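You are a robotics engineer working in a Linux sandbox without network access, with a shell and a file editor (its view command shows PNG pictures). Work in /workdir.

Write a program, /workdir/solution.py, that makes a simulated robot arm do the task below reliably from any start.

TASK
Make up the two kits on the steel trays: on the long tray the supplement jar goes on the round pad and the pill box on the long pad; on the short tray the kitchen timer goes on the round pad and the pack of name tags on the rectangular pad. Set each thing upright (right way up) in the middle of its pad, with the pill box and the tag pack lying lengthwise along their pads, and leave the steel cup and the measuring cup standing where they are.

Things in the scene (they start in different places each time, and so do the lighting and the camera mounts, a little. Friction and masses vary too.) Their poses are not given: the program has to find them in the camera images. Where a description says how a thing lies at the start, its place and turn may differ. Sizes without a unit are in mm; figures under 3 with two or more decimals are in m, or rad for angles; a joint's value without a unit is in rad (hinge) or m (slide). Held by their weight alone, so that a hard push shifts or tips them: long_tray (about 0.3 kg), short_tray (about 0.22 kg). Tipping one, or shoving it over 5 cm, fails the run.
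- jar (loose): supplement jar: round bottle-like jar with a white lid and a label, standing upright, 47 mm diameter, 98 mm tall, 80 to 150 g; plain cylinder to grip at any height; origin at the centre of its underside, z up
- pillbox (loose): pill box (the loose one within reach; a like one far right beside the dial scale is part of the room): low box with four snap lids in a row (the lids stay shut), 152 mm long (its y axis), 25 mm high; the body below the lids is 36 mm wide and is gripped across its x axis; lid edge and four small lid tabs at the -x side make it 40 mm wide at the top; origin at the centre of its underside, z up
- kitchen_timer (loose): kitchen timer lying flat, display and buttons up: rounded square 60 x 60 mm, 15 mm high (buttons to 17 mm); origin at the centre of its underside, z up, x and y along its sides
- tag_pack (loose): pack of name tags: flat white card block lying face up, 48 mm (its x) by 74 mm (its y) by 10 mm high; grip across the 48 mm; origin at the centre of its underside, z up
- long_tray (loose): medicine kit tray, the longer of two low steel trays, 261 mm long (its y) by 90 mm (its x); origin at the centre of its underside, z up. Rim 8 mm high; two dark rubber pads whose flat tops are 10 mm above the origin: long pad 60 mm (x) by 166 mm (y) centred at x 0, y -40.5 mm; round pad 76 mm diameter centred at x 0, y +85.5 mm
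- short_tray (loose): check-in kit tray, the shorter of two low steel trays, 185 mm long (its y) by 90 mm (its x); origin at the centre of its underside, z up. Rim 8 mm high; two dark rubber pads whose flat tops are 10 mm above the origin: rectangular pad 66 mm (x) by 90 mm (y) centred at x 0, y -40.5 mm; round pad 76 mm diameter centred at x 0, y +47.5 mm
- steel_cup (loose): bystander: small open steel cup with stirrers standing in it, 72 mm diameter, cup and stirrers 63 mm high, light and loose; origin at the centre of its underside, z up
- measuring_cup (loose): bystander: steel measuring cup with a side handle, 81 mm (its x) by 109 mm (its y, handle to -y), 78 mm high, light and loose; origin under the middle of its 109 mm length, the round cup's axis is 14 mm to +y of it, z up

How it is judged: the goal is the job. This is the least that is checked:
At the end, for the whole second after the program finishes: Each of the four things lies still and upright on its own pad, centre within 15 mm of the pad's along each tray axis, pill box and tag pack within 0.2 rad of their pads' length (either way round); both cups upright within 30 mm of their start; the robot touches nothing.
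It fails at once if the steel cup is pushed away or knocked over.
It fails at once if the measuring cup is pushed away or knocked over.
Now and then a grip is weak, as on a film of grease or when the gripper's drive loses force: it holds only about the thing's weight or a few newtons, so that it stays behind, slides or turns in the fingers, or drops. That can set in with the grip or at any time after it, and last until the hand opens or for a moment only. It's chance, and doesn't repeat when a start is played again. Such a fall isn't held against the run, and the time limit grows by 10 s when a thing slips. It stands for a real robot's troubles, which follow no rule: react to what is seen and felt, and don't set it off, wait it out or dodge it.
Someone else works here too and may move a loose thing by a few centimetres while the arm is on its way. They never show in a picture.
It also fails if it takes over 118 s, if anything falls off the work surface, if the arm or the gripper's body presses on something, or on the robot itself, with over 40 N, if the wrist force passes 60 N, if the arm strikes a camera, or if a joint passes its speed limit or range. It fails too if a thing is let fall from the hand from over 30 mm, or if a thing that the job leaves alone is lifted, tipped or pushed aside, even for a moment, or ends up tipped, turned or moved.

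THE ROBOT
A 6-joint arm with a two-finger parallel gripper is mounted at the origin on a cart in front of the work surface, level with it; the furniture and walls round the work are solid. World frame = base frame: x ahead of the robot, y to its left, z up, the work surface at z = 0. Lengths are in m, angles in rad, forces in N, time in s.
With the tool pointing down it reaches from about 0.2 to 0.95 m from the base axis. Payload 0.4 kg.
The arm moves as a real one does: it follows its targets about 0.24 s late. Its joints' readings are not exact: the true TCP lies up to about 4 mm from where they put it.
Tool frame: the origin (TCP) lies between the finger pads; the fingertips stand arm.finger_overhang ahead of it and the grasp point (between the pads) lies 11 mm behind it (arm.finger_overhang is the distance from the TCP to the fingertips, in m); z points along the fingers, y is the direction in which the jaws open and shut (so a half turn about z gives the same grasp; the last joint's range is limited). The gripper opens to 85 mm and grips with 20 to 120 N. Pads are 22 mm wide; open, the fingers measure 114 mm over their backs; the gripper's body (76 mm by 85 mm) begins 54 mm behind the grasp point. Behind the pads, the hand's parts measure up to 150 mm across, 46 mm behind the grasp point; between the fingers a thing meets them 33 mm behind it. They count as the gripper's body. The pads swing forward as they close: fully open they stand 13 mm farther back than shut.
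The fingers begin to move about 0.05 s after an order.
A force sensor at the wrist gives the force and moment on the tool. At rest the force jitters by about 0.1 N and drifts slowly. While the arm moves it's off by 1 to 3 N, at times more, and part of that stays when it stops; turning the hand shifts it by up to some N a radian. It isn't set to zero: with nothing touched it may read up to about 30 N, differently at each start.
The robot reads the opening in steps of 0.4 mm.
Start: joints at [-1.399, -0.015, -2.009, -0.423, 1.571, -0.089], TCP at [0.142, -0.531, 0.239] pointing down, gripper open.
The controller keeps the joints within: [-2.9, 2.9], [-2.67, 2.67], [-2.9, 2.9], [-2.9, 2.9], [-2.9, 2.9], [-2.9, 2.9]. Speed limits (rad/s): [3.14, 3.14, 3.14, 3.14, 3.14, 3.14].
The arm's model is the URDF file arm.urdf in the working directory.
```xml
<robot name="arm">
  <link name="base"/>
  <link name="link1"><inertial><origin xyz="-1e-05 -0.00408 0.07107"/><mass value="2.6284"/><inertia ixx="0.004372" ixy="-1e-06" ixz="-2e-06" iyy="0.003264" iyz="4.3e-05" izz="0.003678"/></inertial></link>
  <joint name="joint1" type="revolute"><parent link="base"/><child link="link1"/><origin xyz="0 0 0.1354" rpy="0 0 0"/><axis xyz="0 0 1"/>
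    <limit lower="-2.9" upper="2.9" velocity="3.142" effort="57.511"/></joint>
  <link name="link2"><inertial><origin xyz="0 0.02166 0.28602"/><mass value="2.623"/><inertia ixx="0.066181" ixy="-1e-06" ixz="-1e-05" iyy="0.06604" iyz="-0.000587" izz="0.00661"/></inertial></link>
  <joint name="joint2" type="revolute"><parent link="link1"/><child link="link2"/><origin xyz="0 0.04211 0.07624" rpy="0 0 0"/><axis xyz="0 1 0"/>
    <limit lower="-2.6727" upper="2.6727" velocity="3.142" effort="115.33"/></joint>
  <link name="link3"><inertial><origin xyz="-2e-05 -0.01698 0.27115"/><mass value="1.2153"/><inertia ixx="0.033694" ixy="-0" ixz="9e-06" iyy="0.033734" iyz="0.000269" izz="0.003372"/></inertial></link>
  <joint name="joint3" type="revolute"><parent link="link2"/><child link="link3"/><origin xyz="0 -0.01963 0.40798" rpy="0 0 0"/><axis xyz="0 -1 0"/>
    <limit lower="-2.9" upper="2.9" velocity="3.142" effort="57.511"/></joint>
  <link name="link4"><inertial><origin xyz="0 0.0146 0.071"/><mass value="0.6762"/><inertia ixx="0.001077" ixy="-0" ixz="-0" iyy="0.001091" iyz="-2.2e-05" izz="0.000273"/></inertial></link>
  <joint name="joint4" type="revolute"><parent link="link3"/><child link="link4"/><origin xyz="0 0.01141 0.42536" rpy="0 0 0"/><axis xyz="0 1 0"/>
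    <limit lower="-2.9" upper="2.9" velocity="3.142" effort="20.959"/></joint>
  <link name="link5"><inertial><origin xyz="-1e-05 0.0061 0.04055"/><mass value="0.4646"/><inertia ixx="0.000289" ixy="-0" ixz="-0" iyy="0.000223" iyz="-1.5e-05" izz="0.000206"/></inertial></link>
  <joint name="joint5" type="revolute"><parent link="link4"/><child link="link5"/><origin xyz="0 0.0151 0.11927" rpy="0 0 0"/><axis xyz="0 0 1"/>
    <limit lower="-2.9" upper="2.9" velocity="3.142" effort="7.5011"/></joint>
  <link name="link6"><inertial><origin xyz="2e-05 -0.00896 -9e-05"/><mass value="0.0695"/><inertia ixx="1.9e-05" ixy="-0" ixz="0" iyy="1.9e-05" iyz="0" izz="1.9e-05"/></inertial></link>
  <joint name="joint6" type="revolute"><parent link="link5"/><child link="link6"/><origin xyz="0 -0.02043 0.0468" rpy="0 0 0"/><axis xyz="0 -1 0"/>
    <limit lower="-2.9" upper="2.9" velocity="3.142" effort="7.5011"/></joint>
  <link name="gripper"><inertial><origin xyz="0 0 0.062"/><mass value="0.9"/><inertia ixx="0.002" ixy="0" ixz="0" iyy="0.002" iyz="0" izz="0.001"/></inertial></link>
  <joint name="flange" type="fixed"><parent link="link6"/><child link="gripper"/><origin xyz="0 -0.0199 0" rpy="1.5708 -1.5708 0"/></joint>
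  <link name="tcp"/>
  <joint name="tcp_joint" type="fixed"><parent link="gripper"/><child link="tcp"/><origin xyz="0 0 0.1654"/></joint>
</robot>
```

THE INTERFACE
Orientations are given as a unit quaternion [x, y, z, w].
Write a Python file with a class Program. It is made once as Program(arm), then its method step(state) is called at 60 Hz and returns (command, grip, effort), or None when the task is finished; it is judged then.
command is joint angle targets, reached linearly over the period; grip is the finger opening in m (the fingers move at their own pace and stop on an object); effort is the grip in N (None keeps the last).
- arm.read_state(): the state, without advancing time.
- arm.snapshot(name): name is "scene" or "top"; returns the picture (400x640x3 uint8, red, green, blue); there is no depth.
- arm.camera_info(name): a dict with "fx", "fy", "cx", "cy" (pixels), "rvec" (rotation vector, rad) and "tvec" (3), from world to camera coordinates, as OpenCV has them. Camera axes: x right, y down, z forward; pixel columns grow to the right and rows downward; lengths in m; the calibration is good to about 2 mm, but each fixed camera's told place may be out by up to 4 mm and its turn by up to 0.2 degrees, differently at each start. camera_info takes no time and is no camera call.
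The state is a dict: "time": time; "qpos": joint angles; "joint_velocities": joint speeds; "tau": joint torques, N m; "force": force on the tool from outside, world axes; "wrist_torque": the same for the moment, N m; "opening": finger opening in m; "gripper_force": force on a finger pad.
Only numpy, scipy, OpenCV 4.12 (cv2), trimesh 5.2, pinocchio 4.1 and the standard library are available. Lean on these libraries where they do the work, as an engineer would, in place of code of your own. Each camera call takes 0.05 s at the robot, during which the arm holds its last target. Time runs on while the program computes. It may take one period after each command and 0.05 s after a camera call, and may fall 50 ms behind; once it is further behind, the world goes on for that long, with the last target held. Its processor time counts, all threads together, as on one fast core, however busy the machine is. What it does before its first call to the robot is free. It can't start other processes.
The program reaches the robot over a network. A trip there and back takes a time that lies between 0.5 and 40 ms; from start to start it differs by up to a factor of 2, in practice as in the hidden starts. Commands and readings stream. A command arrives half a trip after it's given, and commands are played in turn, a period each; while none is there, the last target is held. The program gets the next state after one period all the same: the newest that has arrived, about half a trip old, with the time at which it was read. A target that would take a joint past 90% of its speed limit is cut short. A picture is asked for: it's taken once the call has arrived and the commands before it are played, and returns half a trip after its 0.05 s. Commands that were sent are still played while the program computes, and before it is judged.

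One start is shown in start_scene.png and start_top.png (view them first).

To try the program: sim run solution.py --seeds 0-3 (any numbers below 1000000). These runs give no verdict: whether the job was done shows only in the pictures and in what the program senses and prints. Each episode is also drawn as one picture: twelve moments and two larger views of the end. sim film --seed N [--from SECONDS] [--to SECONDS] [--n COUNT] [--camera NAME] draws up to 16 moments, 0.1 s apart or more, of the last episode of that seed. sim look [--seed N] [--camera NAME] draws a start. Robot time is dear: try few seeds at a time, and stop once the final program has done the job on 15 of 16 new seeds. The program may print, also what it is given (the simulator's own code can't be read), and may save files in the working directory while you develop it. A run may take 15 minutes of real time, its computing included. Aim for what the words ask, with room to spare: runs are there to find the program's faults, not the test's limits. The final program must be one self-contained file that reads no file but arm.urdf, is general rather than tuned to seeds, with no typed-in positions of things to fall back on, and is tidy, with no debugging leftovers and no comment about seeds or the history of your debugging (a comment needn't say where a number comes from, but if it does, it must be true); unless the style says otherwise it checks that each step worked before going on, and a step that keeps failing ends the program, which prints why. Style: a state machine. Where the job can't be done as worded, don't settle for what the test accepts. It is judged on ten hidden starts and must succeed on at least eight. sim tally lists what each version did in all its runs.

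View /workdir/start_scene.png

View /workdir/start_top.png

```bash
cd /workdir; ls -la; sim --help; sim run --help; sim look --help; sim film --help; nproc; python -V
```

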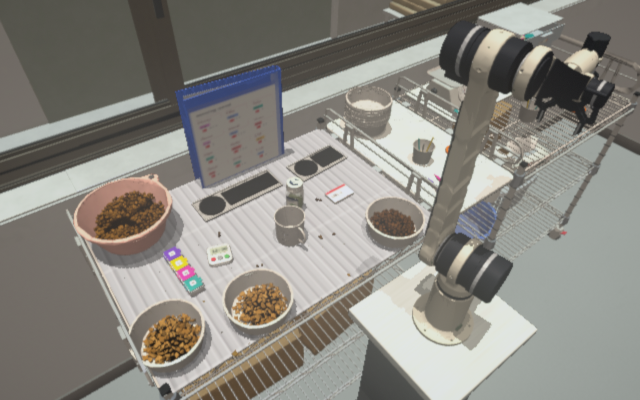

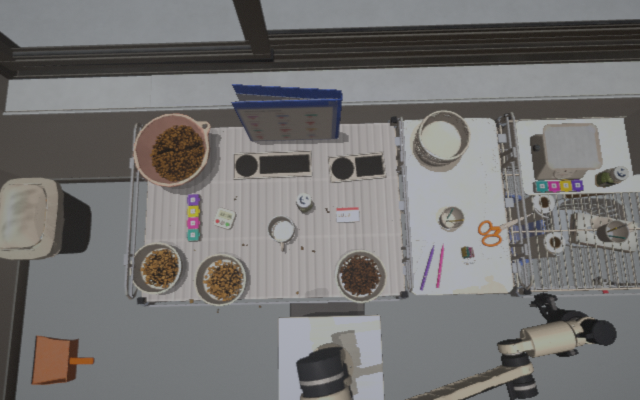

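```text
total 668
drwxr-xr-x  3 agent agent   4096 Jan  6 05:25 .
drwxr-xr-x 23 root  root    4096 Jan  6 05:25 ..
-rw-r--r--  1 agent agent   3029 Jan  1  1970 arm.urdf
drwxr-xr-x  2 agent agent   4096 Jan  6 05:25 pics
-rw-r--r--  1 agent agent 352632 Jan  1  1970 start_scene.png
-rw-r--r--  1 agent agent 311074 Jan  1  1970 start_top.png
usage: sim [-h] {run,look,film,tally} ...

positional arguments:
  {run,look,film,tally}

options:
  -h, --help            show this help message and exit
usage: sim run [-h] [--seeds SEEDS] [--film] program

positional arguments:
  program

options:
  -h, --help     show this help message and exit
  --seeds SEEDS
  --film
usage: sim look [-h] [--seed SEED] [--camera CAMERA]

options:
  -h, --help       show this help message and exit
  --seed SEED
  --camera CAMERA
usage: sim film [-h] [--seed SEED] [--from START] [--to STOP] [--n N]
                [--camera CAMERA]

options:
  -h, --help       show this help message and exit
  --seed SEED
  --from START
  --to STOP
  --n N
  --camera CAMERA
4
Python 3.13.15
```

```bash
cd /workdir; sim look --seed 1; sim look --seed 2 --camera top; ls -la pics; sim tally
cat > cap.py <<'E'
import numpy as np, pickle, time, os
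class Program:
    def __init__(s, arm):
        s.arm=arm
    def step(s, st):
        a=s.arm
        d={n:(a.snapshot(n),a.camera_info(n)) for n in ('top','scene')}
        d['top2']=a.snapshot('top')
        d['st']=st
        print(st, a.finger_overhang, d['top'][1], d['scene'][1], [x for x in dir(a) if x[0]!='_'])
        os.makedirs('cap',exist_ok=True)
        pickle.dump(d,open('cap/%02d.pkl'%len(os.listdir('cap')),'wb'))
        return None
E
sim run cap.py --seeds 0-1; ls cap pics
```

```text
picture: /workdir/pics/look_1.png
picture: /workdir/pics/look_2.png
total 664
drwxr-xr-x 2 agent agent   4096 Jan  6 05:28 .
drwxr-xr-x 3 agent agent   4096 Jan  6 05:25 ..
-rw-r--r-- 1 agent agent 352290 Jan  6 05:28 look_1.png
-rw-r--r-- 1 agent agent 313953 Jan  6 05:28 look_2.png
no runs yet
seed 0: ran (1.46 s)
  peaks (forces smoothed over 0.04 s; joint_speed as a share of its limit): {'wrist_N': 0.01, 'joint_speed': 0.0}
  printed:
    {'time': 0.0, 'qpos': array([-1.39918047, -0.01507751, -2.00876644, -0.41887065,  1.57050173,
           -0.08923581]), 'joint_velocities': array([ 9.98505868e-04, -9.73030139e-04, -1.50510861e-03, -1.52868233e-03,
           -1.65119100e-03, -5.38990698e-06]), 'tau': array([ 1.44234288e-02, -1.68761956e+01,  1.62361410e+01, -2.86012838e+00,
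           -3.42846302e-03,  7.09914267e-03]), 'force': array([  7.15043891,  13.8675231 , -23.23603468]), 'wrist_torque': array([ 0.47187397, -0.02223602,  0.13347562]), 'gripper_force': 0.0, 'opening': 0.085386} 0.008 {'fx': 420.94709030225965, 'fy': 420.94709030225965, 'cx': 318.25176592129077, 'cy': 204.60426415009374, 'rvec': array([ 2.12995242, -2.12093836,  0.19933174]), 'tvec': array([0.02140886, 0.4907867 , 1.25945152])} {'fx': 445.4769076997367, 'fy': 445.4769076997367, 'cx': 316.60743524460236, 'cy': 200.01976949931623, 'rvec': array([ 1.06626282, -2.36994935,  1.01988347]), 'tvec': array([0.29801712, 0.25878735, 1.02120774])} ['Unreachable', 'camera_info', 'finger_overhang', 'read_state', 'snapshot']
seed 1: ran (1.47 s)
  peaks (forces smoothed over 0.04 s; joint_speed as a share of its limit): {'wrist_N': 0.01, 'joint_speed': 0.0}
  printed:
    {'time': 0.0, 'qpos': array([-1.39916364, -0.01506209, -2.00878991, -0.4188874 ,  1.57050648,
           -0.0891913 ]), 'joint_velocities': array([-4.60355848e-04,  5.53656263e-05, -1.19395855e-03, -7.38472595e-04,
            2.40836578e-03,  1.83535856e-03]), 'tau': array([ 1.82814432e-02, -1.68995250e+01,  1.62449463e+01, -2.85748630e+00,
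            1.62311197e-02,  1.65502228e-02]), 'force': array([  2.09946676, -13.13163355,  -5.98933308]), 'wrist_torque': array([ 0.04527735, -0.00449513,  0.04737874]), 'gripper_force': 0.0, 'opening': 0.085386} 0.008 {'fx': 420.94709030225965, 'fy': 420.94709030225965, 'cx': 318.25176592129077, 'cy': 204.60426415009374, 'rvec': array([ 2.1206967 , -2.16084821,  0.17886824]), 'tvec': array([0.01256541, 0.46101884, 1.26800762])} {'fx': 445.4769076997367, 'fy': 445.4769076997367, 'cx': 316.60743524460236, 'cy': 200.01976949931623, 'rvec': array([ 1.12495675, -2.33834304,  1.02018334]), 'tvec': array([0.33203352, 0.27762385, 1.01655112])} ['Unreachable', 'camera_info', 'finger_overhang', 'read_state', 'snapshot']
2 run
cap:
00.pkl
01.pkl

pics:
look_1.png
look_2.png
```

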